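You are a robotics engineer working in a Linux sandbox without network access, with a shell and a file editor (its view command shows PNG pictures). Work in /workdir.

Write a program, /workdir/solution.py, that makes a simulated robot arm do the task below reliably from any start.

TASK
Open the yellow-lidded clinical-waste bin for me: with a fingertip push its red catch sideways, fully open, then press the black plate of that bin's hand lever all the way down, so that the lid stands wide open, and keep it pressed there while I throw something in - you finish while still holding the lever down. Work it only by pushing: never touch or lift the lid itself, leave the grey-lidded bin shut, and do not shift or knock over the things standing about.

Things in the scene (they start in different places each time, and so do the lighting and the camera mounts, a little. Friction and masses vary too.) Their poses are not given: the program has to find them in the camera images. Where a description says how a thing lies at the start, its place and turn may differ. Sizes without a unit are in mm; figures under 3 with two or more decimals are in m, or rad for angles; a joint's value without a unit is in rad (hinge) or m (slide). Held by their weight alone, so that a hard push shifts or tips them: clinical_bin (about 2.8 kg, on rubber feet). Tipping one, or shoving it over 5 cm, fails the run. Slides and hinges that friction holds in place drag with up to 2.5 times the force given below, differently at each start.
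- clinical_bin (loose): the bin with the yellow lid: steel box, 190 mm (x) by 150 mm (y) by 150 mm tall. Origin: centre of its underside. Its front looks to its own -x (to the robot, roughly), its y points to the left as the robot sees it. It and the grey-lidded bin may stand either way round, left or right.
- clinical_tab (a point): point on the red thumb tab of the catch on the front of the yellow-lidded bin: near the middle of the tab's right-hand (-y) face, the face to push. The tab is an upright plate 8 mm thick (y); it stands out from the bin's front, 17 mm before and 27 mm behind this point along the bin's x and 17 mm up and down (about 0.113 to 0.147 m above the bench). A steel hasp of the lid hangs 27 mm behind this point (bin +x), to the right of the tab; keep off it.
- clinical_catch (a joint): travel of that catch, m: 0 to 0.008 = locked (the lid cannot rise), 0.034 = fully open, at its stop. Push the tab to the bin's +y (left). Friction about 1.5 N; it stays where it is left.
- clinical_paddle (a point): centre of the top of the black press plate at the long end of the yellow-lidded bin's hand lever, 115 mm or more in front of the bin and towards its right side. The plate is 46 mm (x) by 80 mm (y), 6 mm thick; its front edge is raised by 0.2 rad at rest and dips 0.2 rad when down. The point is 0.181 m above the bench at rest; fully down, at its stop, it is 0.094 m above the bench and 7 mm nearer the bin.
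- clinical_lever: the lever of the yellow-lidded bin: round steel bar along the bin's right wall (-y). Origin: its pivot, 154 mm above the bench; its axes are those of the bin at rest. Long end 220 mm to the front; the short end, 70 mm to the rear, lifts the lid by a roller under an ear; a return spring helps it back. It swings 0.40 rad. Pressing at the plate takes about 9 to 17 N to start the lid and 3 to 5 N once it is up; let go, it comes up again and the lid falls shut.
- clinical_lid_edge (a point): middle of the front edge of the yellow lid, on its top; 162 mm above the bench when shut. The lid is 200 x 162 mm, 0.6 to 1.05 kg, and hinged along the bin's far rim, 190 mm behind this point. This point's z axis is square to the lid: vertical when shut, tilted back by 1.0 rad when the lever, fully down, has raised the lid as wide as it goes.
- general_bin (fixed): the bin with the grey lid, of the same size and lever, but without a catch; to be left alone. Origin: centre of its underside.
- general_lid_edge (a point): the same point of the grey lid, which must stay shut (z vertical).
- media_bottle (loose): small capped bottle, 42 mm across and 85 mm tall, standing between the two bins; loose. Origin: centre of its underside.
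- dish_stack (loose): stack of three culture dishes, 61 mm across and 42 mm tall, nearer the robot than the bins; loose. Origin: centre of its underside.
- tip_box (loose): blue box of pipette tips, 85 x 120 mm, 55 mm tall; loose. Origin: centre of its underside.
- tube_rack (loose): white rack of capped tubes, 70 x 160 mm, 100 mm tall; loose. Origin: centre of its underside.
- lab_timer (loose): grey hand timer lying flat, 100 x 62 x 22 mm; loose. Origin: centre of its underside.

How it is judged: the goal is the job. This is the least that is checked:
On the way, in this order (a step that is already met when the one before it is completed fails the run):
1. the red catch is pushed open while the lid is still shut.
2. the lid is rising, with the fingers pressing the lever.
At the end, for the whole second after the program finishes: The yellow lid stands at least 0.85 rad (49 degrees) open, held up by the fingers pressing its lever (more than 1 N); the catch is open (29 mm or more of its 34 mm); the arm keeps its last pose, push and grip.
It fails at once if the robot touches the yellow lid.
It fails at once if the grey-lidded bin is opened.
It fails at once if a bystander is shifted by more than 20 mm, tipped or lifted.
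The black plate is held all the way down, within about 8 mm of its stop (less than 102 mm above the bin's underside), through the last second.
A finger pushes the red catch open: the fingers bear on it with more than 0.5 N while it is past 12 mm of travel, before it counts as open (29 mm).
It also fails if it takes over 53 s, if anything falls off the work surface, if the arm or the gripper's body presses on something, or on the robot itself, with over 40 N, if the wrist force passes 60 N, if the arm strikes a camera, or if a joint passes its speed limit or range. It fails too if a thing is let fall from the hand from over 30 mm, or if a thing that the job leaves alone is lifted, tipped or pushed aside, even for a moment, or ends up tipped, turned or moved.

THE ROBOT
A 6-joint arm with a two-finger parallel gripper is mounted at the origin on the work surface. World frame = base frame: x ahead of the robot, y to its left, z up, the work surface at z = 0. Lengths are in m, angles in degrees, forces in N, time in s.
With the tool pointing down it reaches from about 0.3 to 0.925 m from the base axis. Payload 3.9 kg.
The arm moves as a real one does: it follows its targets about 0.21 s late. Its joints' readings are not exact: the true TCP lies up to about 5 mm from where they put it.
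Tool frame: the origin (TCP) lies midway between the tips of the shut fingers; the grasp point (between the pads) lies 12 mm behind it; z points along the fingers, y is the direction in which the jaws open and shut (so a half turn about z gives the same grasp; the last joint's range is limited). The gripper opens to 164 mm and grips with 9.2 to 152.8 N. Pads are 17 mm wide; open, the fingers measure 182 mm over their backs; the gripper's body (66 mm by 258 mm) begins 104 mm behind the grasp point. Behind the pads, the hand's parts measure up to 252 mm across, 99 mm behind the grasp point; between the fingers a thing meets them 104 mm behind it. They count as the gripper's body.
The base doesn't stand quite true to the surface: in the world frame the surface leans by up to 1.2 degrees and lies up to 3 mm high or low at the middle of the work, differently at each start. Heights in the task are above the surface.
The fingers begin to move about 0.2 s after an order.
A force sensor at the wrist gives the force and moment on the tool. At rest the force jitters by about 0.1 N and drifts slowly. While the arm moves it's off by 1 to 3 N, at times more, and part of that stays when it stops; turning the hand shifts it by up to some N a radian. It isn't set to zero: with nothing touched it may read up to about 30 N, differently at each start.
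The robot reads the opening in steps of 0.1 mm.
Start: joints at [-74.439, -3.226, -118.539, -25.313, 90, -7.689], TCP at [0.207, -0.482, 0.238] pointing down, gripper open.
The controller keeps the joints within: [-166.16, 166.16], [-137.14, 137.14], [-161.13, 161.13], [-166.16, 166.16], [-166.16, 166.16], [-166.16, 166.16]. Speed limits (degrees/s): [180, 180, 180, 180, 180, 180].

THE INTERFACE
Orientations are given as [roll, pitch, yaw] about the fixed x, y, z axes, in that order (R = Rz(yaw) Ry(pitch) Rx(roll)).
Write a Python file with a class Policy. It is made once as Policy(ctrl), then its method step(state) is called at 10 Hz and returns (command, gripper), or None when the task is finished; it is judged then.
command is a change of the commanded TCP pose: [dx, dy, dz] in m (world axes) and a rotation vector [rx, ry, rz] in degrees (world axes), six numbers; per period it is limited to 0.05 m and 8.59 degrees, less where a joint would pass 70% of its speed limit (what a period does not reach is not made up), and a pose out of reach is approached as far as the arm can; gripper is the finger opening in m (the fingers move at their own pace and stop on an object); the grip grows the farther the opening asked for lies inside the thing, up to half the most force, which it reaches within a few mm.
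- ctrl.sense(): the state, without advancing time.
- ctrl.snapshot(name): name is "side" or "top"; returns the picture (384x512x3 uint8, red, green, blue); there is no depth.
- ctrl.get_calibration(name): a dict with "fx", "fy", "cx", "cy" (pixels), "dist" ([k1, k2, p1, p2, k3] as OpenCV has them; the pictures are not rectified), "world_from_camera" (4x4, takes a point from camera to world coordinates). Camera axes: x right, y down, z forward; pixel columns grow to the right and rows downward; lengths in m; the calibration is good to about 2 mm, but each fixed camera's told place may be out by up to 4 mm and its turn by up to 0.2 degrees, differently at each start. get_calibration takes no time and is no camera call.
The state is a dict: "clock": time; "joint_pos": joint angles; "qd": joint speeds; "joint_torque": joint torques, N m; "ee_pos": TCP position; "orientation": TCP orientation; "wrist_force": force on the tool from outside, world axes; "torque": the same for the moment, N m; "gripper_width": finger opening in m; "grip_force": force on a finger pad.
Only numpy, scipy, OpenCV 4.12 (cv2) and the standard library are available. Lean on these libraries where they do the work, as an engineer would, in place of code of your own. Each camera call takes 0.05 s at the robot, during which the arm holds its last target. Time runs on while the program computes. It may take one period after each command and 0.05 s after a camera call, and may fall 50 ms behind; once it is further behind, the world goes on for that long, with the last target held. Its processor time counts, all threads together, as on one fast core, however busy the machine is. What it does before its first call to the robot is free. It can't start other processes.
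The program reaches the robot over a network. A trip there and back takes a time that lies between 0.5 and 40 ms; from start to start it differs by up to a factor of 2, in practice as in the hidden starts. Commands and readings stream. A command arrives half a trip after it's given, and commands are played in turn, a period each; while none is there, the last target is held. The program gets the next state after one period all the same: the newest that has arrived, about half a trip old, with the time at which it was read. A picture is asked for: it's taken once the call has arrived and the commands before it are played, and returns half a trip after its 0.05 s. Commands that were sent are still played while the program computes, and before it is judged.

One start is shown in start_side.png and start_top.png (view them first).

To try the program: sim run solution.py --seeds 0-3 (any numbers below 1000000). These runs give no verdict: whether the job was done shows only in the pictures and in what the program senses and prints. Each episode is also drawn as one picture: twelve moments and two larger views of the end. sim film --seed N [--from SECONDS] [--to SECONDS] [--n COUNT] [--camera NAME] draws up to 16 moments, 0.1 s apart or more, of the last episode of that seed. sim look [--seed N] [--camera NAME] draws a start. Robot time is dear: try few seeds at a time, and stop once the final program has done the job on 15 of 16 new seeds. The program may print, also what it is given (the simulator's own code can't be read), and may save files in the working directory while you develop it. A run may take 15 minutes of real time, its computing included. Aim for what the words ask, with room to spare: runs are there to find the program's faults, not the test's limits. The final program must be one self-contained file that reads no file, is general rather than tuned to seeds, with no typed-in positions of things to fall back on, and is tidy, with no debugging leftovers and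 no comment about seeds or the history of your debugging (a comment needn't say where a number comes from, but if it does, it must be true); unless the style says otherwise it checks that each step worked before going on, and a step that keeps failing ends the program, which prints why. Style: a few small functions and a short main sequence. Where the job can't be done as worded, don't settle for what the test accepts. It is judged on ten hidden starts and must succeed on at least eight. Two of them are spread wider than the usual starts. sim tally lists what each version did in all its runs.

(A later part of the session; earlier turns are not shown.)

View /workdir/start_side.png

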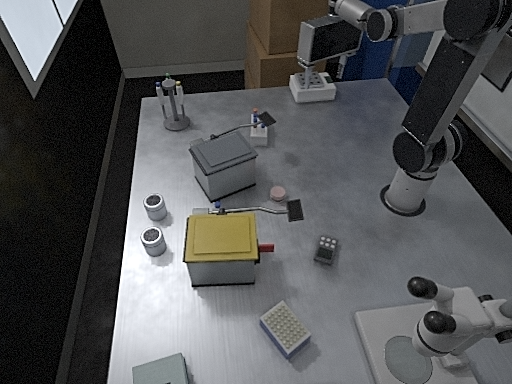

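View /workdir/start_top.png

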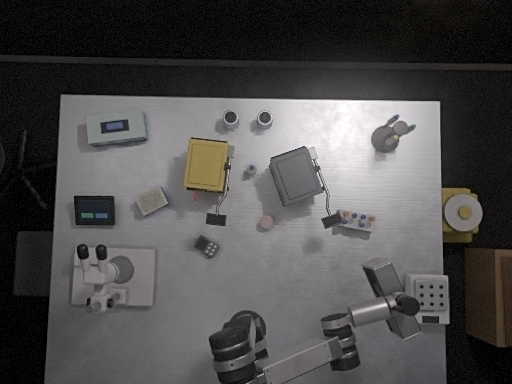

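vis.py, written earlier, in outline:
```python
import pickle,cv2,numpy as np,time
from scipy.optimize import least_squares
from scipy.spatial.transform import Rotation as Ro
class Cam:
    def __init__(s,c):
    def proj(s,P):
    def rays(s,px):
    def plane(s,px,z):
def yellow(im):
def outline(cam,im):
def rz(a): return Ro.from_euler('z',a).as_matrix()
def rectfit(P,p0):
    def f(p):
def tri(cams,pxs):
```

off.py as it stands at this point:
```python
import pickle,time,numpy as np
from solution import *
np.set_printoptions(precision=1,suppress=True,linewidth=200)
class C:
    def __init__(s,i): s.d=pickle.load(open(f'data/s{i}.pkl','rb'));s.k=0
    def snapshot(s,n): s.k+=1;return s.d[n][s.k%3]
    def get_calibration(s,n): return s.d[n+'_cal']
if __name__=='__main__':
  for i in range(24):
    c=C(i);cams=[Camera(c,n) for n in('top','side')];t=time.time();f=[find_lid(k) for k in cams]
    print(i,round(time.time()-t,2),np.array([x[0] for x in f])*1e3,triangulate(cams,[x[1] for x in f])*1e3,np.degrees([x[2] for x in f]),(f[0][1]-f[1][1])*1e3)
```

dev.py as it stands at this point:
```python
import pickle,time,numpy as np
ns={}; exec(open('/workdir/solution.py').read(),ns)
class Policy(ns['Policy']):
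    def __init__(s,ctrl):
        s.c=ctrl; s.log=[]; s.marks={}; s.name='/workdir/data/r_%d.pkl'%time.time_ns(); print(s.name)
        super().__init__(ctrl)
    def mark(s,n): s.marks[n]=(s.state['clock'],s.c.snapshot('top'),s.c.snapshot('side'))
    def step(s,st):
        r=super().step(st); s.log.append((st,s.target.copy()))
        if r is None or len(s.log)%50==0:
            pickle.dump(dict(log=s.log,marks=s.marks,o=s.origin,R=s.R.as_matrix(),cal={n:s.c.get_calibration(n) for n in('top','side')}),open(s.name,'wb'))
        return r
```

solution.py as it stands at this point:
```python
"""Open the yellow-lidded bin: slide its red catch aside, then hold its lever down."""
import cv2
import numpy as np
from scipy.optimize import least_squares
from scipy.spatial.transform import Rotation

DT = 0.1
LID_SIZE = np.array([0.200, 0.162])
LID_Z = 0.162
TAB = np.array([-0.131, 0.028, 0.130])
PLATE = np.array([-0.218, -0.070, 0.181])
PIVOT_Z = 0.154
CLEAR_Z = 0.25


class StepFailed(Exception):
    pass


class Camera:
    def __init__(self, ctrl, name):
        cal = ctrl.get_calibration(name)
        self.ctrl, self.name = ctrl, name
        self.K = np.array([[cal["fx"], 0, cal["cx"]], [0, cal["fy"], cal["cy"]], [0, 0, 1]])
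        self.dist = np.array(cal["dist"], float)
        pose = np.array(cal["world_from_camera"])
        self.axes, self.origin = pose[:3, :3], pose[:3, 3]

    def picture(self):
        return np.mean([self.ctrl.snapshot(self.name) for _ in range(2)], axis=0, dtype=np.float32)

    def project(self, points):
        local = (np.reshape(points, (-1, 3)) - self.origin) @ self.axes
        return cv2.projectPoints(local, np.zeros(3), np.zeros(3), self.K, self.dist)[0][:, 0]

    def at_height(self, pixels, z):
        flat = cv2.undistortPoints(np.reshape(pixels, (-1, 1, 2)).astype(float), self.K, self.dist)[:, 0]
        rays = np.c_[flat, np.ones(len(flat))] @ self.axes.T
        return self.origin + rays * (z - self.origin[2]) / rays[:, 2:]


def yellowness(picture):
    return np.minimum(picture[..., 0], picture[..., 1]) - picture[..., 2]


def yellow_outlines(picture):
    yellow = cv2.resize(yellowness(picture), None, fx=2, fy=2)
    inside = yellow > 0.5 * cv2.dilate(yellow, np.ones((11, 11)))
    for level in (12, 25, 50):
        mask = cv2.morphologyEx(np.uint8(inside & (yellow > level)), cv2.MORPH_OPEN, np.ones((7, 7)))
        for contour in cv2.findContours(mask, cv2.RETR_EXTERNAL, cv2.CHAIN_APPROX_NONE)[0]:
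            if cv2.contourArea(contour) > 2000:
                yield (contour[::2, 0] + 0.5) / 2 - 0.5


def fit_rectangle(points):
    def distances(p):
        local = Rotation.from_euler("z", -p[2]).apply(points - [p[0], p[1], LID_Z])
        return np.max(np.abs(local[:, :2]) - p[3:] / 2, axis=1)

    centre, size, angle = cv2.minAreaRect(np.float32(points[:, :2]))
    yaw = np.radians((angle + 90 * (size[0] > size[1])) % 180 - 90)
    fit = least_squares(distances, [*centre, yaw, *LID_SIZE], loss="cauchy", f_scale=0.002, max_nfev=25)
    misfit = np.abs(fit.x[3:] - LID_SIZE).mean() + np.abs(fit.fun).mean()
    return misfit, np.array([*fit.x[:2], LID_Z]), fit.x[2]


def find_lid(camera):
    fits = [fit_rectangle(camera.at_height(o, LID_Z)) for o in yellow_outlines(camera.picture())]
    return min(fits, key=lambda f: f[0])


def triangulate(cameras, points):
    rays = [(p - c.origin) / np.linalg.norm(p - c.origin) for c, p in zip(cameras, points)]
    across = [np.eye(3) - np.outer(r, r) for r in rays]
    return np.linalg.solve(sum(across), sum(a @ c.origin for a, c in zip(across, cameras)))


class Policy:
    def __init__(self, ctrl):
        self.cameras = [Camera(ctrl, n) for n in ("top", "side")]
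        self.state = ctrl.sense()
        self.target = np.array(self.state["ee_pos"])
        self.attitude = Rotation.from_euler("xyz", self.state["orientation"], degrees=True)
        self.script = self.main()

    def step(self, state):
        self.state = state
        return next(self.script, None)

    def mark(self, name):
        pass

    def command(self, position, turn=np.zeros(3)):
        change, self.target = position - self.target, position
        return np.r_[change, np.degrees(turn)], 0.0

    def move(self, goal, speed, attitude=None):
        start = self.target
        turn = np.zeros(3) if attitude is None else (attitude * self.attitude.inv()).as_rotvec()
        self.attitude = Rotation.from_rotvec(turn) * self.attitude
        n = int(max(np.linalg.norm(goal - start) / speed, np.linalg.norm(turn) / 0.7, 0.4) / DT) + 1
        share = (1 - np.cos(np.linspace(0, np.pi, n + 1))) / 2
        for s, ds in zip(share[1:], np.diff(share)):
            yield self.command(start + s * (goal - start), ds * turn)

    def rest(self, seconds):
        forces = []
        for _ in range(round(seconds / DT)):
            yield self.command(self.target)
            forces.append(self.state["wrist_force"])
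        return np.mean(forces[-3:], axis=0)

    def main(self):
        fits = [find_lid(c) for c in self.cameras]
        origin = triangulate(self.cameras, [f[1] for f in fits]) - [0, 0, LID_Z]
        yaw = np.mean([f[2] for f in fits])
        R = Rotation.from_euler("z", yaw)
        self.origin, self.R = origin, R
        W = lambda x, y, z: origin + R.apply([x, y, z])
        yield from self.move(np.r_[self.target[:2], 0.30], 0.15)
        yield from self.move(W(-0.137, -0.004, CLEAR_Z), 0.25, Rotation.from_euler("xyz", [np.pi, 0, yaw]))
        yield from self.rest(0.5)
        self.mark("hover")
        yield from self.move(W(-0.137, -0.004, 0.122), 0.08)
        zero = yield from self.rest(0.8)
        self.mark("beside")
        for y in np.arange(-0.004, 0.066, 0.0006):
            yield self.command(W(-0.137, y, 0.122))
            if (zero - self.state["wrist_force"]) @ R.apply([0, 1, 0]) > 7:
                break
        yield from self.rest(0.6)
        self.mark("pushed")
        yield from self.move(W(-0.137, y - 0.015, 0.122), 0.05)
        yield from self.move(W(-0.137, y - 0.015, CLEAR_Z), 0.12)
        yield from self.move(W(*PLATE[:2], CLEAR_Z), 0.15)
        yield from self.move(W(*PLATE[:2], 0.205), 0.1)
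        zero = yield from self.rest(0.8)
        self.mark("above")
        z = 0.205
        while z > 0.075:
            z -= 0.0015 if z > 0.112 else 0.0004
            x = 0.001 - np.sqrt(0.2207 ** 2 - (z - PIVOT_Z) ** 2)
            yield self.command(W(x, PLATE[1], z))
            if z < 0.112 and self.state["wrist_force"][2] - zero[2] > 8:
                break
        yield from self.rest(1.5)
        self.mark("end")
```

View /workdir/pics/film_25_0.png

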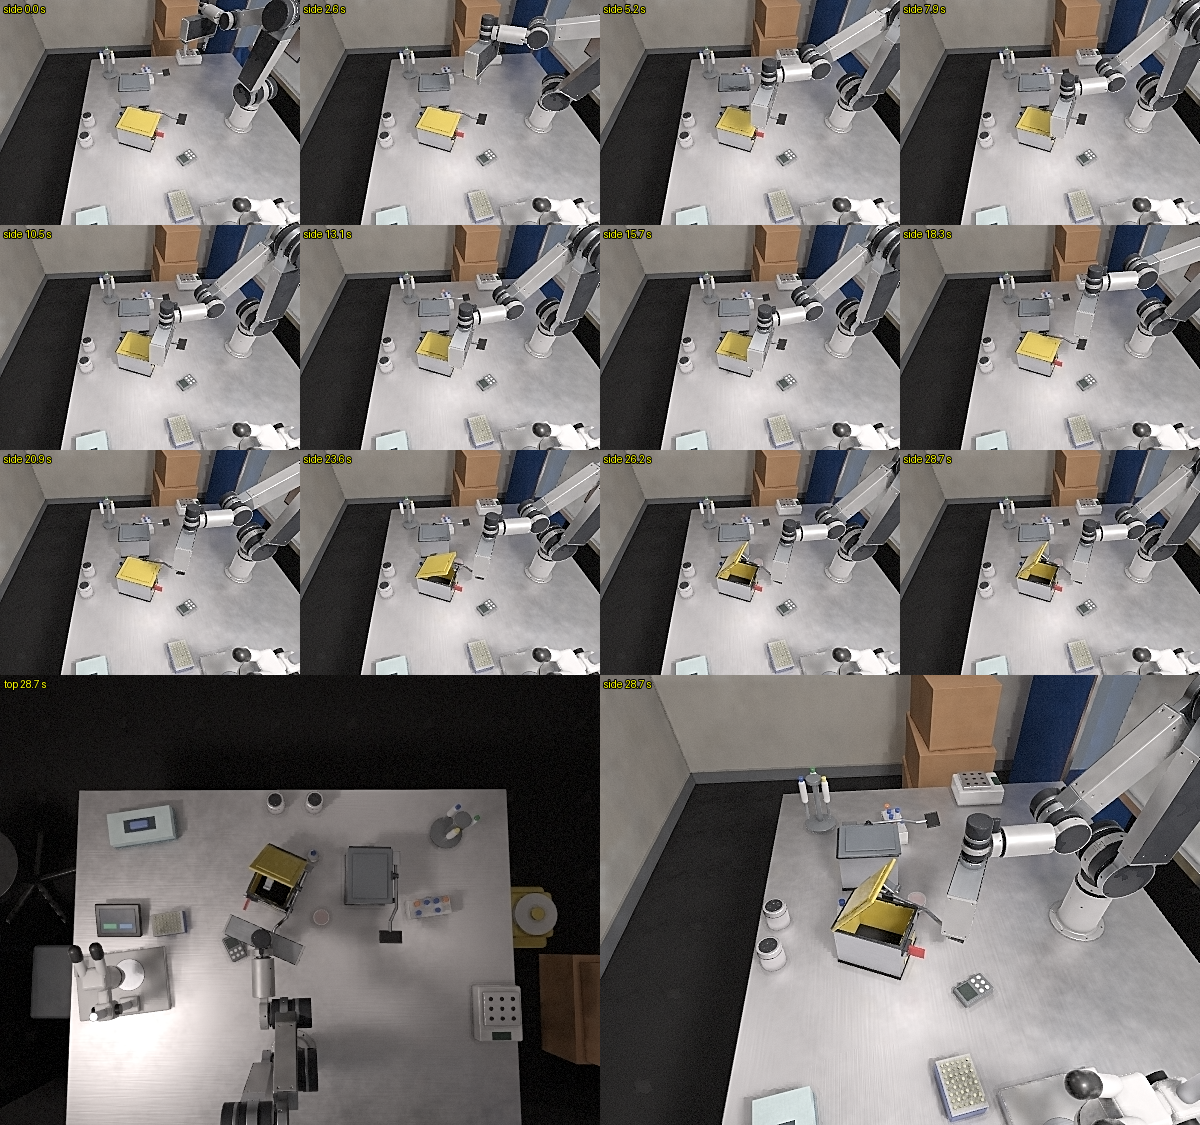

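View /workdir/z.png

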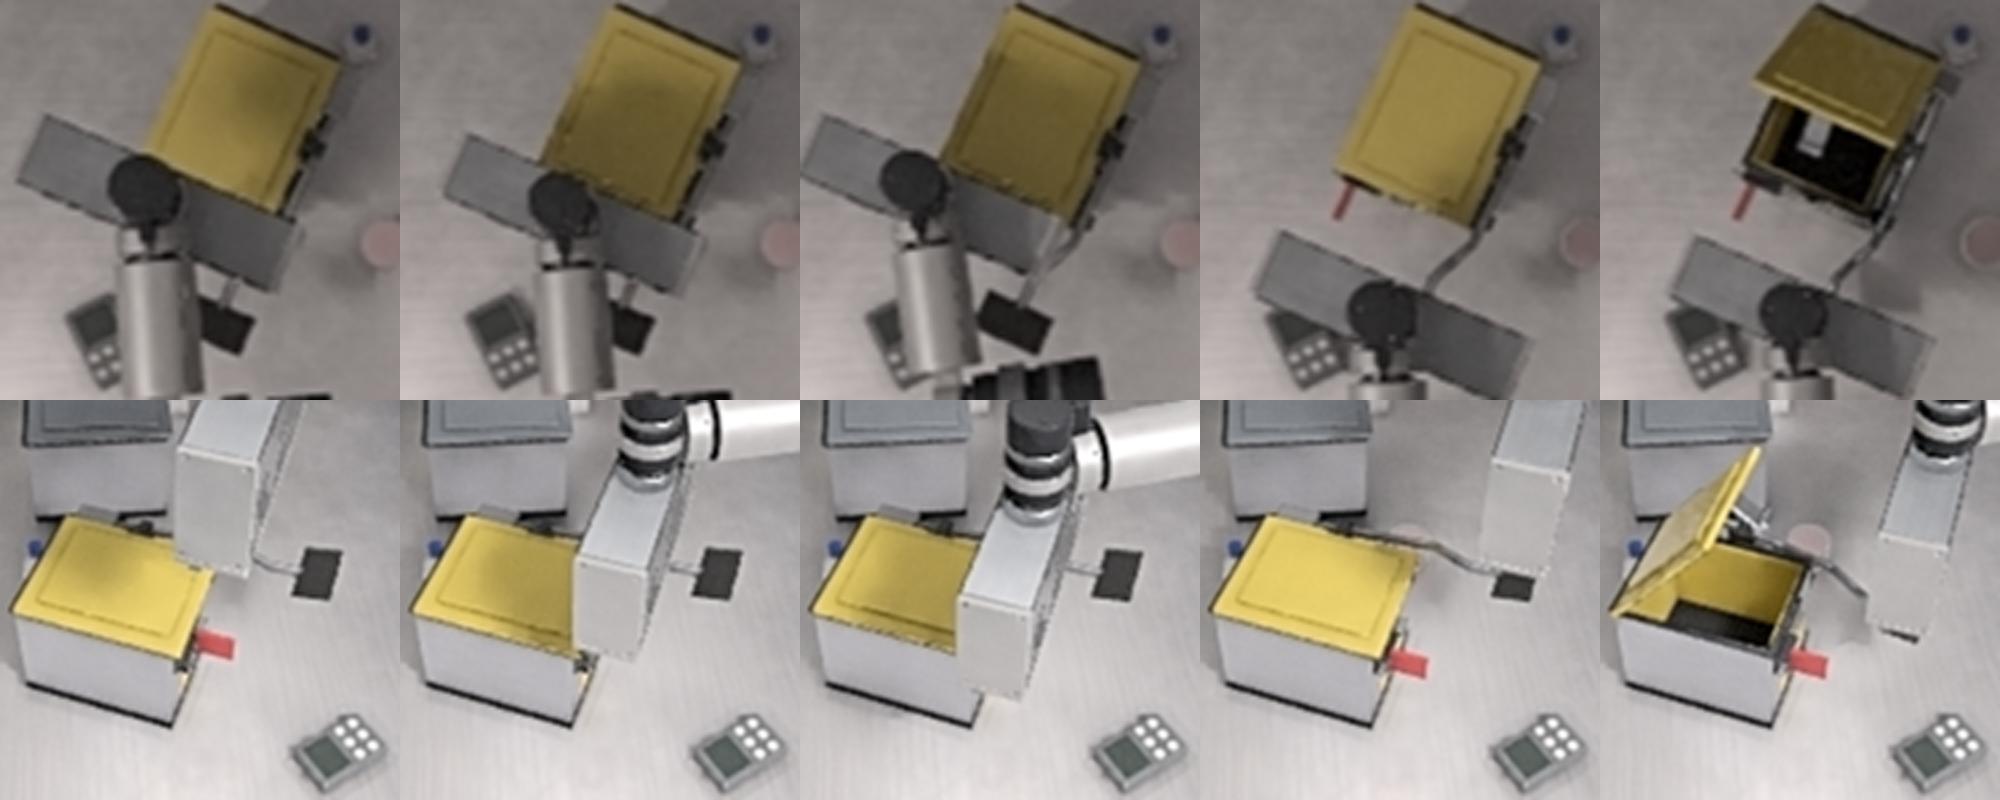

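```bash
cd /workdir; cat > solution.py <<'E'
"""Open the yellow-lidded bin: slide its red catch aside, then hold its lever down.

The cameras place the bin; the wrist force finds the two stops. The bin's frame has
its origin on the bench below the middle of the lid, x to the rear and y to the left.
Lengths are in m, forces in N, angles in rad.
"""
import cv2
import numpy as np
from scipy.optimize import least_squares
from scipy.spatial.transform import Rotation

DT = 0.1
TRIES = 2

# The bin's parts, in its own frame.
LID_SIZE = np.array([0.200, 0.162])
LID_Z, HINGE_X, LID_REACH = 0.162, 0.090, 0.190
TAB_X, TAB_Z, TAB_OPEN_Y = -0.131, 0.130, 0.060
PLATE_X, PLATE_Y, PLATE_Z = -0.218, -0.070, 0.181
LEVER_LENGTH, PLATE_OVER_PIVOT, PLATE_STROKE = 0.220, 0.027, 0.087

# The fingertips' way, in the same frame.
CLEAR_Z = 0.250                  # above both bins and their levers
PUSH_X, PUSH_Z = -0.137, 0.125   # on the outer half of the tab, away from lid and hasp
RUN_UP = 0.035                   # from where the push starts to the middle of the tab


class StepFailed(Exception):
    """A step did not work; the message says why."""


# ---------------------------------------------------------------- seeing

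class Camera:
    def __init__(self, ctrl, name):
        cal = ctrl.get_calibration(name)
        self.ctrl, self.name = ctrl, name
        self.K = np.array([[cal["fx"], 0, cal["cx"]], [0, cal["fy"], cal["cy"]], [0, 0, 1]])
        self.dist = np.array(cal["dist"], float)
        pose = np.array(cal["world_from_camera"])
        self.axes, self.origin = pose[:3, :3], pose[:3, 3]

    def picture(self):
        return np.mean([self.ctrl.snapshot(self.name) for _ in range(2)], axis=0, dtype=np.float32)

    def sample(self, image, points):
        """The image's values at an array (rows, columns, 3) of world points."""
        local = (points.reshape(-1, 3) - self.origin) @ self.axes
        pixels = cv2.projectPoints(local, np.zeros(3), np.zeros(3), self.K, self.dist)[0]
        return cv2.remap(image, np.float32(pixels).reshape(len(points), -1, 2), None, cv2.INTER_LINEAR)

    def at_height(self, pixels, z):
        """The world points at height z that these pixels show."""
        flat = cv2.undistortPoints(pixels.reshape(-1, 1, 2), self.K, self.dist)[:, 0]
        rays = np.c_[flat, np.ones(len(flat))] @ self.axes.T
        return self.origin + rays * (z - self.origin[2]) / rays[:, 2:]


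class Frame:
    def __init__(self, origin, yaw):
        self.origin, self.yaw = origin, yaw
        self.axes = Rotation.from_euler("z", yaw).as_matrix()

    def world(self, x, y, z):
        return self.origin + np.stack(np.broadcast_arrays(x, y, z), axis=-1) @ self.axes.T

    def local(self, points):
        return (points - self.origin) @ self.axes


def yellowness(picture):
    return np.minimum(picture[..., 0], picture[..., 1]) - picture[..., 2]


def redness(picture):
    """Zero for pink, grey and yellow."""
    return np.maximum(picture[..., 0] - 1.3 * picture[..., 1], 0)


def yellow_outlines(picture):
    """Outlines of the large yellow patches, cut at several levels to allow for glare."""
    yellow = cv2.resize(yellowness(picture), None, fx=2, fy=2)
    inside = yellow > 0.5 * cv2.dilate(yellow, np.ones((11, 11)))
    for level in (12, 25, 50):
        mask = cv2.morphologyEx(np.uint8(inside & (yellow > level)), cv2.MORPH_OPEN, np.ones((7, 7)))
        for contour in cv2.findContours(mask, cv2.RETR_EXTERNAL, cv2.CHAIN_APPROX_NONE)[0]:
            if cv2.contourArea(contour) > 2000:
                yield (contour[::2, 0] + 0.5) / 2 - 0.5


def fit_lid(outline):
    """Fit a rectangle to a level outline: (how unlike the lid it is, centre, yaw)."""
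    def distances(p):
        local = Frame(np.r_[p[:2], 0], p[2]).local(outline)
        return np.max(np.abs(local[:, :2]) - p[3:] / 2, axis=1)

    centre, size, angle = cv2.minAreaRect(np.float32(outline[:, :2]))
    yaw = np.radians((angle + 90 * (size[0] > size[1])) % 180 - 90)
    fit = least_squares(distances, [*centre, yaw, *LID_SIZE], loss="cauchy", f_scale=0.002, max_nfev=25)
    misfit = np.abs(fit.x[3:] - LID_SIZE).mean() + np.abs(fit.fun).mean()
    return misfit, np.r_[fit.x[:2], LID_Z], fit.x[2]


def locate_bin(cameras):
    """The yellow-lidded bin's frame, from the cameras that see the whole lid."""
    views = []
    for camera in cameras:
        fits = [fit_lid(camera.at_height(o, LID_Z)) for o in yellow_outlines(camera.picture())]
        misfit, centre, yaw = min(fits, key=lambda fit: fit[0], default=(np.inf, None, None))
        if misfit < 0.010:
            views.append((centre, yaw, centre - camera.origin))
    if not views:
        raise StepFailed("no camera sees the yellow lid")
    centres, yaws, rays = map(np.array, zip(*views))
    if np.ptp(centres, axis=0).max() > 0.04 or np.ptp(yaws) > 0.15:
        raise StepFailed("the cameras disagree on where the yellow lid is")
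    # The point nearest to the lines of sight, drawn weakly to the lid's nominal height.
    weights = [np.eye(3) - np.outer(r, r) / (r @ r) + np.diag([0, 0, 0.05]) for r in rays]
    centre = np.linalg.solve(sum(weights), sum(w @ c for w, c in zip(weights, centres)))
    return Frame(centre - [0, 0, LID_Z], yaws.mean())


def locate_tab(cameras, frame):
    """The y of the red tab's middle on its slide."""
    ys = np.arange(0.010, 0.080, 0.001)
    x, z = np.meshgrid(TAB_X + np.linspace(-0.012, 0.012, 7), TAB_Z + np.linspace(-0.017, 0.017, 9))
    faces = frame.world(x.ravel(), ys[:, None], z.ravel())
    red = sum(c.sample(redness(c.picture()), faces).mean(axis=1) for c in cameras)
    if red.max() < 2:
        raise StepFailed("no camera sees the red tab")
    return np.average(ys, weights=np.maximum(red - 0.7 * red.max(), 0))


def lid_angle(camera, frame):
    """The opening at which the lid's front edge lies on the sharpest end of yellow."""
    angles = np.arange(-0.2, 1.3, 0.02)[:, None]
    edges = frame.world(HINGE_X - LID_REACH * np.cos(angles), np.linspace(-0.06, 0.06, 25),
                        LID_Z + LID_REACH * np.sin(angles))
    yellow = yellowness(camera.picture())
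    shift = 0.008 * frame.axes[:, 0]
    contrast = camera.sample(yellow, edges + shift) - camera.sample(yellow, edges - shift)
    return angles[np.argmax(contrast.mean(axis=1)), 0]


# ---------------------------------------------------------------- moving

class Arm:
    """Motions as generators of commands, one per period, with the fingers shut."""

    def __init__(self, state):
        self.state = state
        self.target = np.array(state["ee_pos"])
        self.attitude = Rotation.from_euler("xyz", state["orientation"], degrees=True)
        self.zero = np.array(state["wrist_force"])

    @property
    def position(self):
        return np.array(self.state["ee_pos"])

    @property
    def force(self):
        return self.state["wrist_force"] - self.zero

    def command(self, position, turn=(0, 0, 0)):
        change, self.target = position - self.target, position
        return np.r_[change, np.degrees(turn)], 0.0

    def move(self, goal, speed, yaw=None, max_force=np.inf):
        """Go smoothly along a line; given a yaw, turn to point straight down with it."""
        start, turn = self.target, np.zeros(3)
        if yaw is not None:
            down = Rotation.from_euler("xyz", [np.pi, 0, yaw])
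            turn, self.attitude = (down * self.attitude.inv()).as_rotvec(), down
        seconds = max(np.linalg.norm(goal - start) / speed, np.linalg.norm(turn) / 0.7, 0.3)
        shares = (1 - np.cos(np.linspace(0, np.pi, int(seconds / DT) + 2))) / 2
        for share, part in zip(shares[1:], np.diff(shares)):
            yield self.command(start + share * (goal - start), part * turn)
            if np.linalg.norm(self.force) > max_force:
                yield from self.move(start, speed)
                raise StepFailed("the fingers met something in their way")

    def wait(self, seconds):
        """Hold the target; return the mean of the last force readings."""
        forces = []
        for _ in range(round(seconds / DT)):
            yield self.command(self.target)
            forces.append(self.force)
        return np.mean(forces[-3:], axis=0)

    def settle(self):
        """Come to rest in free air and zero the force sensor."""
        self.zero = self.zero + (yield from self.wait(0.7))
        if np.linalg.norm(self.position - self.target) > 0.005:
            raise StepFailed("the arm did not reach its target")

    def feel(self, path, direction, felt):
        """Follow the path until felt(the forces along direction so far); return whether it was."""
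        forces = []
        for point in path:
            yield self.command(point)
            forces.append(self.force @ direction)
            if felt(np.array(forces)):
                return True
        return False


# ---------------------------------------------------------------- the job

def catch_at_stop(forces):
    """A rise over the steady drag of the slide, or more than the slide can drag."""
    drag = forces[-12:-3]
    sliding = len(drag) == 9 and drag.min() > 0.7
    return forces[-1] > (np.median(drag) + 1.2 if sliding else 5.5)


def push_catch(arm, frame, tab_y):
    """Lower the fingertips on the right of the tab, push it to its stop and withdraw."""
    start_y = tab_y - RUN_UP
    yield from arm.move(frame.world(PUSH_X, start_y, CLEAR_Z), 0.25, yaw=frame.yaw)
    yield from arm.settle()
    yield from arm.move(frame.world(PUSH_X, start_y, PUSH_Z), 0.08, max_force=6)
    yield from arm.settle()
    path = frame.world(PUSH_X, np.arange(start_y, TAB_OPEN_Y + 0.002, 0.005 * DT), PUSH_Z)
    stopped = yield from arm.feel(path, -frame.axes[:, 1], catch_at_stop)
    back_y = frame.local(arm.position)[1] - 0.012
    yield from arm.move(frame.world(PUSH_X, back_y, PUSH_Z), 0.05)
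    yield from arm.wait(0.2)
    yield from arm.move(frame.world(PUSH_X, back_y, CLEAR_Z), 0.12)
    return stopped


def open_catch(arm, cameras, frame):
    """Push until the catch is seen open; ends above the plate, out of the cameras' way."""
    tab_y = locate_tab(cameras, frame)
    for _ in range(TRIES):
        stopped = yield from push_catch(arm, frame, tab_y)
        yield from arm.move(frame.world(PLATE_X, PLATE_Y, CLEAR_Z), 0.15)
        yield from arm.wait(0.3)
        start_y, tab_y = tab_y, locate_tab(cameras, frame)
        print(f"catch pushed {1000 * (tab_y - start_y):.0f} mm, stop {'felt' if stopped else 'not felt'}")
        if tab_y > TAB_OPEN_Y - (0.010 if stopped else 0.003):
            return
    raise StepFailed("the catch does not open fully")


def plate_arc(frame, touch_z, depths):
    """The fingertips' way as they go down with the plate, round the lever's pivot."""
    x = PLATE_X + ((PLATE_OVER_PIVOT - depths) ** 2 - PLATE_OVER_PIVOT ** 2) / (2 * LEVER_LENGTH)
    return frame.world(x, PLATE_Y, touch_z - depths)


def press_lever(arm, frame):
    """Find the plate by touch, press it to its stop and stay there."""
    up = frame.axes[:, 2]
    yield from arm.move(frame.world(PLATE_X, PLATE_Y, PLATE_Z + 0.028), 0.08)
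    yield from arm.settle()
    path = frame.world(PLATE_X, PLATE_Y, PLATE_Z + np.arange(0.028, -0.025, -0.012 * DT))
    if not (yield from arm.feel(path, up, lambda f: f[-1] > 1.5)):
        raise StepFailed("the fingers did not find the plate")
    touch_z = frame.local(arm.position)[2]
    depth, slow_from = touch_z - frame.local(arm.target)[2], PLATE_STROKE - 0.008
    path = plate_arc(frame, touch_z, np.arange(depth, slow_from, 0.015 * DT))
    if (yield from arm.feel(path, up, lambda f: f[-1] > 28)):
        yield from arm.move(frame.world(PLATE_X, PLATE_Y, CLEAR_Z), 0.05)
        raise StepFailed("the lever is jammed")
    path = plate_arc(frame, touch_z, np.arange(slow_from, PLATE_STROKE + 0.012, 0.003 * DT))
    if not (yield from arm.feel(path, up, lambda f: f[-1] > f.min() + 2.5)):
        raise StepFailed("the lever's stop was not felt")
    force = (yield from arm.wait(1.0)) @ up
    return touch_z - frame.local(arm.position)[2], force


def open_bin(arm, top, side):
    frame = locate_bin([top, side])
    yield from arm.move(arm.target + [0, 0, 0.06], 0.15)
    yield from open_catch(arm, [top, side], frame)
    depth, force = yield from press_lever(arm, frame)
    angle = lid_angle(top, frame)
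    print(f"plate {1000 * depth:.0f} mm down, held with {force:.1f} N, lid {angle:.2f} rad open")
    if depth < PLATE_STROKE - 0.008 or force < 2 or angle < 0.85:
        raise StepFailed("the lid is not held wide open")


class Policy:
    def __init__(self, ctrl):
        self.arm = Arm(ctrl.sense())
        self.job = open_bin(self.arm, Camera(ctrl, "top"), Camera(ctrl, "side"))

    def step(self, state):
        self.arm.state = state
        try:
            return next(self.job, None)
        except StepFailed as reason:
            print("Stopped:", reason)
            return None
E
cat > off.py <<'E'
import pickle,time,numpy as np,glob
from solution import *
np.set_printoptions(precision=1,suppress=True,linewidth=200)
class C:
    def __init__(s,i): s.d=pickle.load(open(f'data/s{i}.pkl','rb'));s.k=0
    def snapshot(s,n): s.k+=1;return s.d[n][s.k%3]
    def get_calibration(s,n): return s.d[n+'_cal']
if __name__=='__main__':
  for i in range(24):
    c=C(i);cams=[Camera(c,n) for n in('top','side')];f=locate_bin(cams);r=[]
    for k in (cams,cams[:1],cams[1:]):
        try: r.append(locate_tab(k,f)*1e3)
        except StepFailed: r.append(np.nan)
    print(i,f.origin*1e3,round(np.degrees(f.yaw),1),np.array(r),round(lid_angle(cams[0],f),2))
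  d=pickle.load(open(sorted(glob.glob('data/r_*'))[0],'rb'));c=C(0);f=locate_bin([Camera(c,n) for n in('top','side')])
  for m in('above','end'):
    c.d['top']=[d['marks'][m][1]]*3;c.d['side']=[d['marks'][m][2]]*3;cams=[Camera(c,n) for n in('top','side')]
    print([locate_tab(k,f) for k in (cams,cams[:1],cams[1:])],lid_angle(cams[0],f))
E
python3 off.py
cat > dev.py <<'E'
import pickle,time,numpy as np
ns={}; exec(open('/workdir/solution.py').read(),ns)
lb=ns['locate_bin']; F=[]
def spy(c): F.append(lb(c)); return F[-1]
ns['locate_bin']=spy
class Rec:
    def __init__(s,c): s.c=c; s.shots=[]
    def sense(s): return s.c.sense()
    def get_calibration(s,n): return s.c.get_calibration(n)
    def snapshot(s,n): s.shots.append((n,s.c.snapshot(n))); return s.shots[-1][1]
class Policy(ns['Policy']):
    def __init__(s,ctrl):
        s.c=Rec(ctrl); s.log=[]; s.name='/workdir/data/r_%d.pkl'%time.time_ns(); print(s.name)
        super().__init__(s.c)
    def step(s,st):
        r=super().step(st); s.log.append((st,s.arm.target.copy()))
        if r is None:
            s.c.snapshot('side')
            pickle.dump(dict(log=s.log,marks={},shots=s.c.shots,o=F[-1].origin,R=F[-1].axes,cal={n:s.c.get_calibration(n) for n in('top','side')}),open(s.name,'wb'))
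        return r
E
```

```text
0 [643.6  61.6   1.2] -24.1 [28.5 34.4 26.9] 0.12
1 [ 571.4 -324.3    2.7] -14.7 [20.1 23.7 18.8] -0.06
2 [704.2  55.   -5.2] -40.1 [28.2 29.3 27.5] 0.04
3 [ 636.8 -234.4   -3.8] -16.1 [22.7 21.  23.4] 0.06
4 [678.5 161.1  -5.5] -17.7 [28.2 30.  24.5] 0.06
5 [630.9 -90.   -4.3] 6.5 [28.7 30.9 28.2] -0.02
6 [685.   66.1  -5. ] -4.1 [22.6 25.8 21.3] -0.0
7 [680.1 -86.2  -3.1] -4.7 [26.1 26.9 23.4] 0.02
8 [675.7 123.2   0.7] -11.8 [30.  30.3 22.1] 0.06
9 [ 619.6 -318.8   -8. ] -21.0 [24.4 25.4 23.1] 0.04
10 [694.3 189.6  -5. ] -4.5 [31.9 33.2 27.7] 0.04
11 [684.5 138.8  -4. ] -23.6 [28.7 28.6 28.7] -0.06
12 [653.8 -87.    0.7] 11.0 [29.  30.2 25.9] 0.02
13 [ 606.2 -152.3   -0.7] 0.9 [27.8  nan 27.8] 0.14
14 [ 601.  -291.     1.7] -20.5 [25.9 26.4 25. ] -0.06
15 [637.  155.   -1.7] -18.8 [31.6 34.2 29.7] 0.02
16 [ 620.2 -337.5    1.8] -26.4 [29.9 29.4 31.1] -0.12
17 [719.4  36.1   6. ] -25.3 [21.9 25.4 21.6] -0.06
18 [ 695.  -248.8   -2.6] -25.9 [22.9 23.1 22.7] -0.0
19 [ 565.2 -132.4    0.6] 9.0 [28.1 31.2 27.4] -0.02
20 [ 647.  -239.9    0.3] -19.2 [26.4 26.6 26.6] -0.1
21 [678.5 321.4   2.5] 2.2 [26.2 29.1 25.3] 0.14
22 [ 642.3 -165.    -3.3] 0.5 [25.4 26.2 23.2] 0.04
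23 [617.  191.1  -1.5] -14.8 [27.3 28.6 25.3] 0.12
[np.float64(0.055593266869655926), np.float64(0.061750417845364156), np.float64(0.05391973242678196)] 0.17999999999999977
[np.float64(0.0554842297459407), np.float64(0.06158309789472309), np.float64(0.05397322049531002)] 0.9599999999999995
```

```bash
cd /workdir; python3 - <<'E'
s=open('solution.py').read()
s=s.replace('''    tab_y = locate_tab(cameras, frame)
    for _''','''    locked_y = tab_y = locate_tab(cameras, frame)
    for _''')
s=s.replace('''        start_y, tab_y = tab_y, locate_tab(cameras, frame)
        print(f"catch pushed {1000 * (tab_y - start_y):.0f} mm, stop {'felt' if stopped else 'not felt'}")
        if tab_y > TAB_OPEN_Y - (0.010 if stopped else 0.003):
''','''        tab_y = locate_tab(cameras, frame)
        travel = tab_y - locked_y
        print(f"catch pushed {1000 * travel:.0f} mm, stop {'felt' if stopped else 'not felt'}")
        # A locked catch has 26 to 34 mm to go; the cameras judge that to a few mm.
        if travel > (0.022 if stopped else 0.032):
''')
open('solution.py','w').write(s)
E
sim run dev.py --seeds 0-3
cat > plot.py <<'E'
import pickle,sys,glob,numpy as np,cv2
fs=sorted(glob.glob('data/r_*'))[-int(sys.argv[1]):]
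rows=[]
for f in fs:
    d=pickle.load(open(f,'rb'));o,R=d['o'],d['R']
    t=np.array([s['clock'] for s,_ in d['log']]);P=(np.array([s['ee_pos'] for s,_ in d['log']])-o)@R*1e3;F=np.array([s['wrist_force'] for s,_ in d['log']])@R
    i0=np.argmax((P[:,2]<127));F=F-F[i0+3]
    im=np.full((240,1300,3),255,np.uint8)
    for v in range(-10,25,5): cv2.line(im,(0,int(160-v*7)),(1300,int(160-v*7)),(200,200,200) if v else (100,100,100))
    for k,c in enumerate(((0,0,255),(0,160,0),(255,0,0))): cv2.polylines(im,[np.int32(np.c_[t*34,160-F[:,k]*7])],0,c)
    low=(P[:,2]<130)&(P[:,0]>-150); c=low&(F[:,1]<-1); hi=(P[:,0]<-200)&(P[:,2]<207)&(F[:,2]-F[np.argmax((P[:,0]<-200)&(P[:,2]<207)),2]>1.5)
    txt='%s touch %.1f stop %.1f | plate %.1f end %.1f'%(f[-10:-4],P[c,1][0],P[low,1].max(),P[hi,2][0],P[-1,2]);print(txt)
    cv2.putText(im,txt,(5,15),0,.5,(0,0,0))
    from vis import Cam
    crops=[]
    for n,h in(('top',50),('side',70)):
        u=Cam(d['cal'][n]).proj(o+R@[-.07,0,.17])[0];p=[x for m,x in d['shots'] if m==n][-1]
        crops.append(cv2.resize(cv2.getRectSubPix(p,(2*h,2*h),tuple(np.round(u))),(240,240),interpolation=cv2.INTER_CUBIC)[...,::-1])
    rows.append(np.hstack([im]+crops))
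cv2.imwrite('z.png',np.vstack(rows))
E
python3 plot.py 4
```

View /workdir/z.png

```text
seed 0: ran (34.39 s)
  peaks (forces smoothed over 0.04 s; joint_speed as a share of its limit): {'wrist_N': 19.81, 'joint_speed': 0.3}
  printed:
    /workdir/data/r_1799217293096318270.pkl
    catch pushed 26 mm, stop felt
    plate 87 mm down, held with 11.3 N, lid 1.02 rad open
seed 1: ran (33.71 s)
  peaks (forces smoothed over 0.04 s; joint_speed as a share of its limit): {'wrist_N': 19.41, 'joint_speed': 0.21}
  printed:
    /workdir/data/r_1799217293097319220.pkl
    catch pushed 33 mm, stop felt
    plate 88 mm down, held with 10.0 N, lid 1.00 rad open
seed 2: ran (33.44 s)
  peaks (forces smoothed over 0.04 s; joint_speed as a share of its limit): {'wrist_N': 17.65, 'joint_speed': 0.28}
  printed:
    /workdir/data/r_1799217293100058310.pkl
    catch pushed 29 mm, stop felt
    plate 85 mm down, held with 12.2 N, lid 1.02 rad open
seed 3: ran (35.46 s)
  peaks (forces smoothed over 0.04 s; joint_speed as a share of its limit): {'wrist_N': 15.6, 'joint_speed': 0.23}
  printed:
    /workdir/data/r_1799217293098194880.pkl
    catch pushed 34 mm, stop felt
    plate 87 mm down, held with 11.8 N, lid 1.00 rad open
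seed 0 drawn, picture: /workdir/pics/film_29_0.png
seed 1 drawn, picture: /workdir/pics/film_29_1.png
seed 2 drawn, picture: /workdir/pics/film_29_2.png
seed 3 drawn, picture: /workdir/pics/film_29_3.png
4 run
318270 touch 14.7 stop 41.6 | plate 185.9 end 99.0
319220 touch 1.2 stop 35.2 | plate 185.7 end 97.3
194880 touch 11.0 stop 44.5 | plate 179.8 end 94.2
058310 touch 9.2 stop 38.9 | plate 189.5 end 104.2
```

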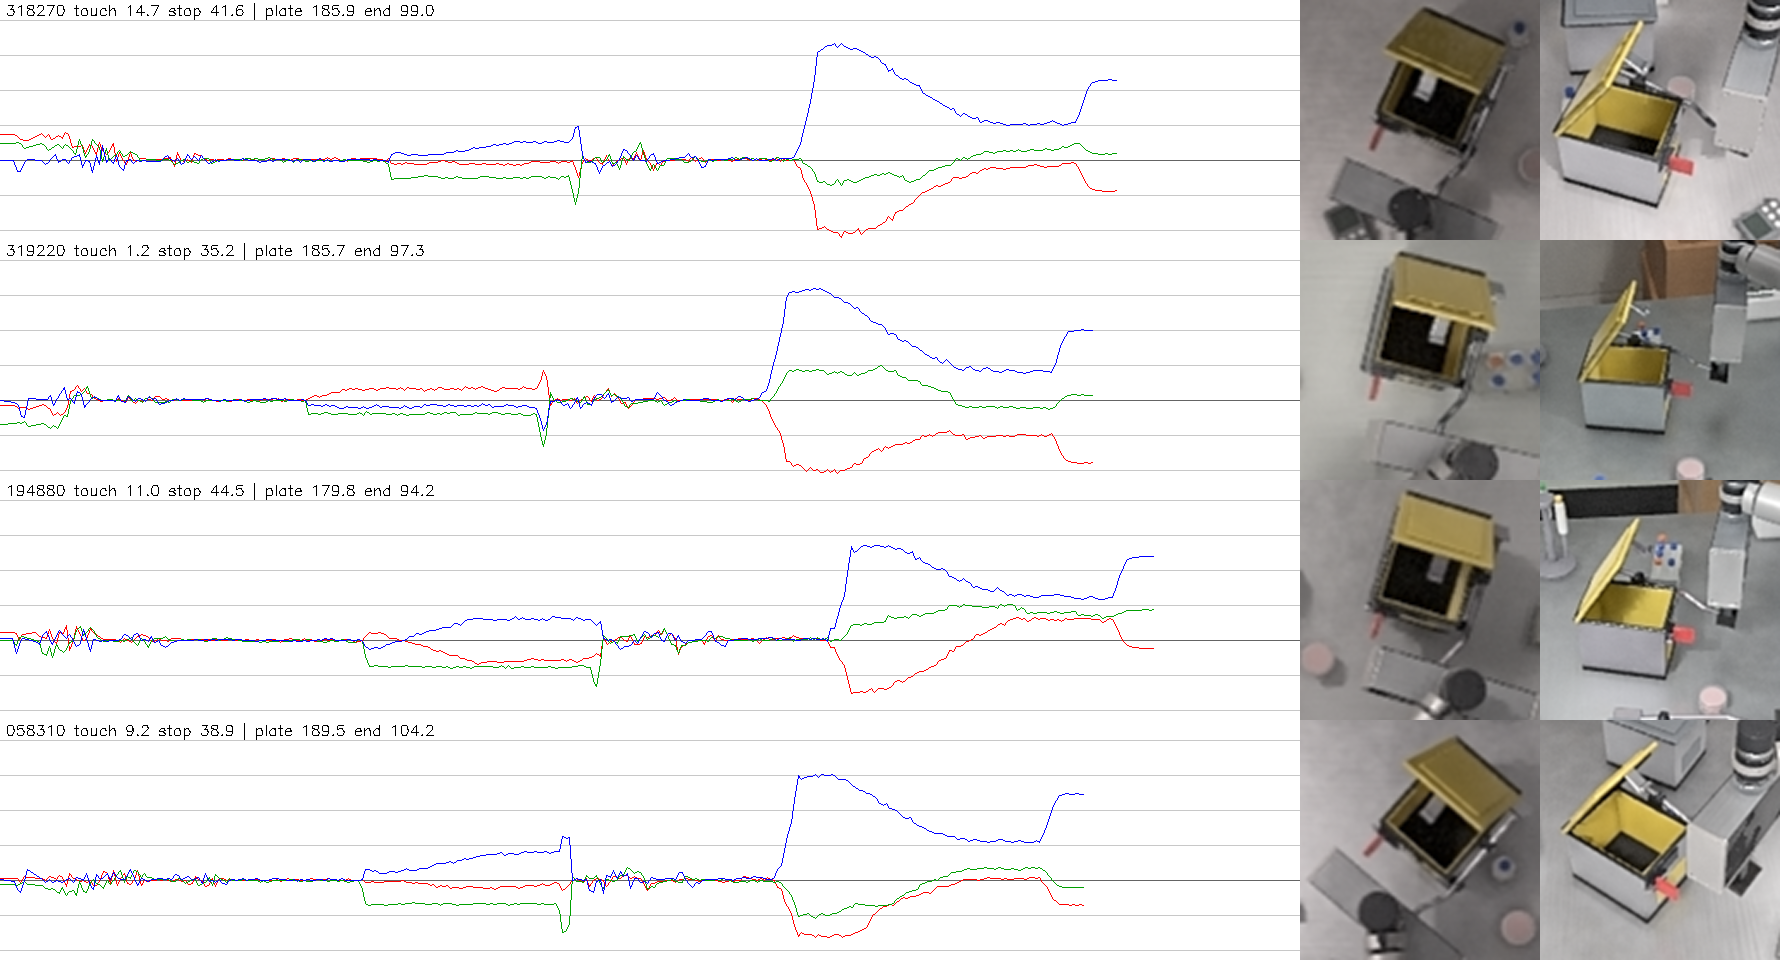

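```bash
cd /workdir; cat > finger.py <<'E'
import numpy as np,cv2
ns={}; exec(open('/workdir/solution.py').read(),ns); Ro=ns['Rotation']
class Policy:
    def __init__(s,c): s.c=c;s.a=ns['Arm'](c.sense());s.j=s.go()
    def go(s):
        a=s.a
        yield from a.move(np.array([.45,-.2,.4]),.3,yaw=0.)
        yield from a.move(np.array([.6,.3,.45]),.3)
        for _ in range(15): yield a.command(a.target,np.radians([3,0,0]))
        for _ in range(1): yield from a.wait(.6)
        cam=ns['Camera'](s.c,'side');im=cam.picture()
        R=Ro.from_euler('xyz',a.state['orientation'],degrees=True).as_matrix()
        Z,X=np.meshgrid(np.arange(-130,20,.2),np.arange(-60,60,.2),indexing='ij')
        P=a.position+X[...,None]/1e3*R[:,0]+Z[...,None]/1e3*R[:,2]
        o=np.ascontiguousarray(cam.sample(im,P)[...,::-1]).astype(np.uint8)
        for v in range(-40,41,20): cv2.line(o,((v+60)*5,0),((v+60)*5,750),(0,255,0))
        for v in range(-120,1,20): cv2.putText(o,str(v),(0,(v+130)*5),0,.5,(0,0,255))
        cv2.imwrite('/workdir/z.png',np.hstack([o,cv2.resize(im[...,::-1].astype(np.uint8),(1000,750))]))
    def step(s,st): s.a.state=st; return next(s.j,None)
E
sed -i 's/np.radians(\[3,0,0\])/np.radians([-2.5,0,0])/' finger.py; sim run finger.py --seeds 0
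```

View /workdir/z.png

```text
seed 0: ran (7.27 s, 0.21 s of it while the program computed)
  peaks (forces smoothed over 0.04 s; joint_speed as a share of its limit): {'wrist_N': 1.73, 'joint_speed': 0.27}
seed 0 drawn, picture: /workdir/pics/film_30_0.png
1 run
```

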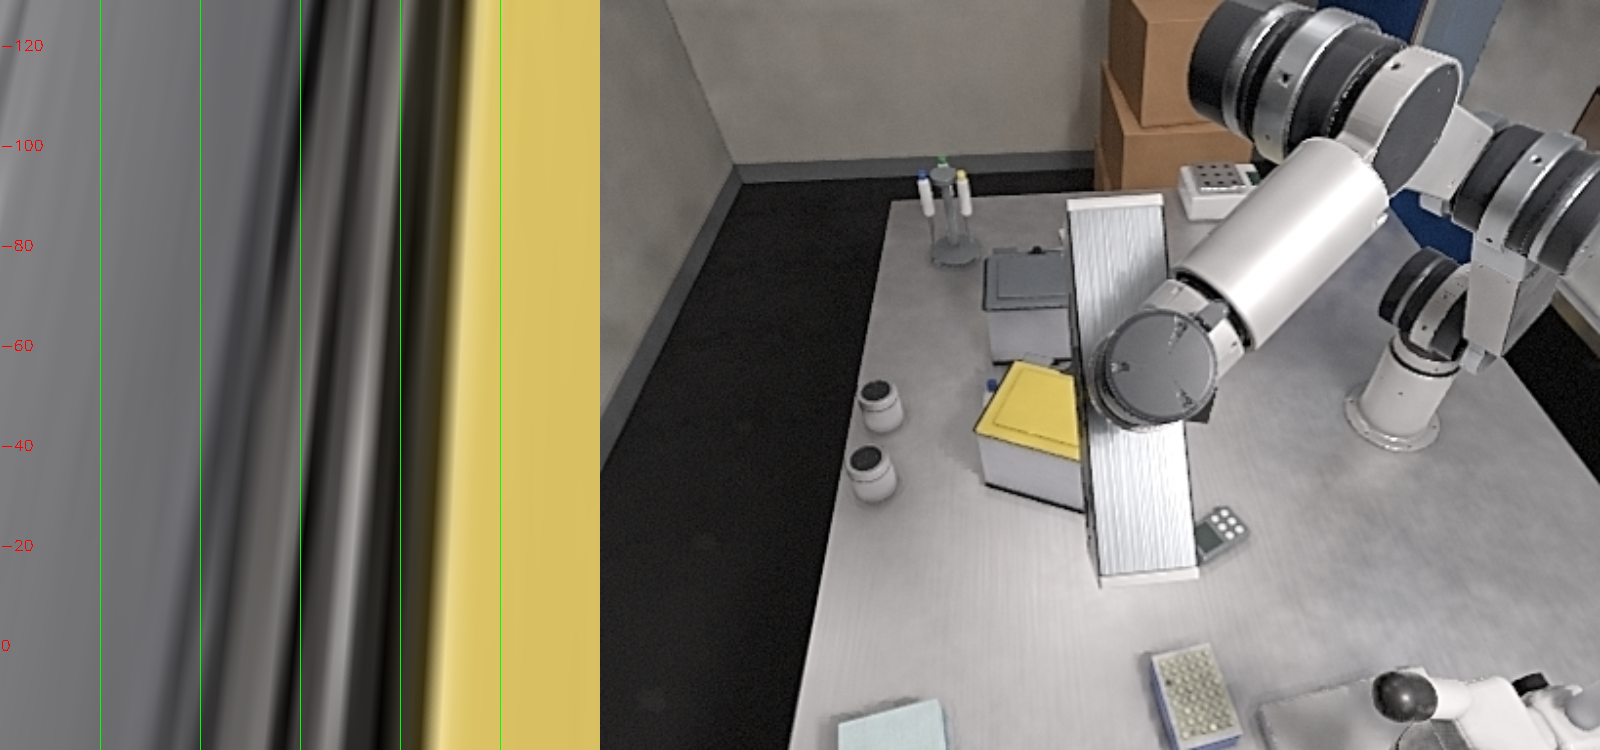

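```bash
cd /workdir; sed -i 's/np.radians(\[-2.5,0,0\])/np.radians([2.5,0,0])/' finger.py; sim run finger.py --seeds 0
```

View /workdir/z.png

```text
seed 0: ran (7.28 s, 0.23 s of it while the program computed)
  peaks (forces smoothed over 0.04 s; joint_speed as a share of its limit): {'wrist_N': 2.22, 'joint_speed': 0.27}
seed 0 drawn, picture: /workdir/pics/film_31_0.png
1 run
```

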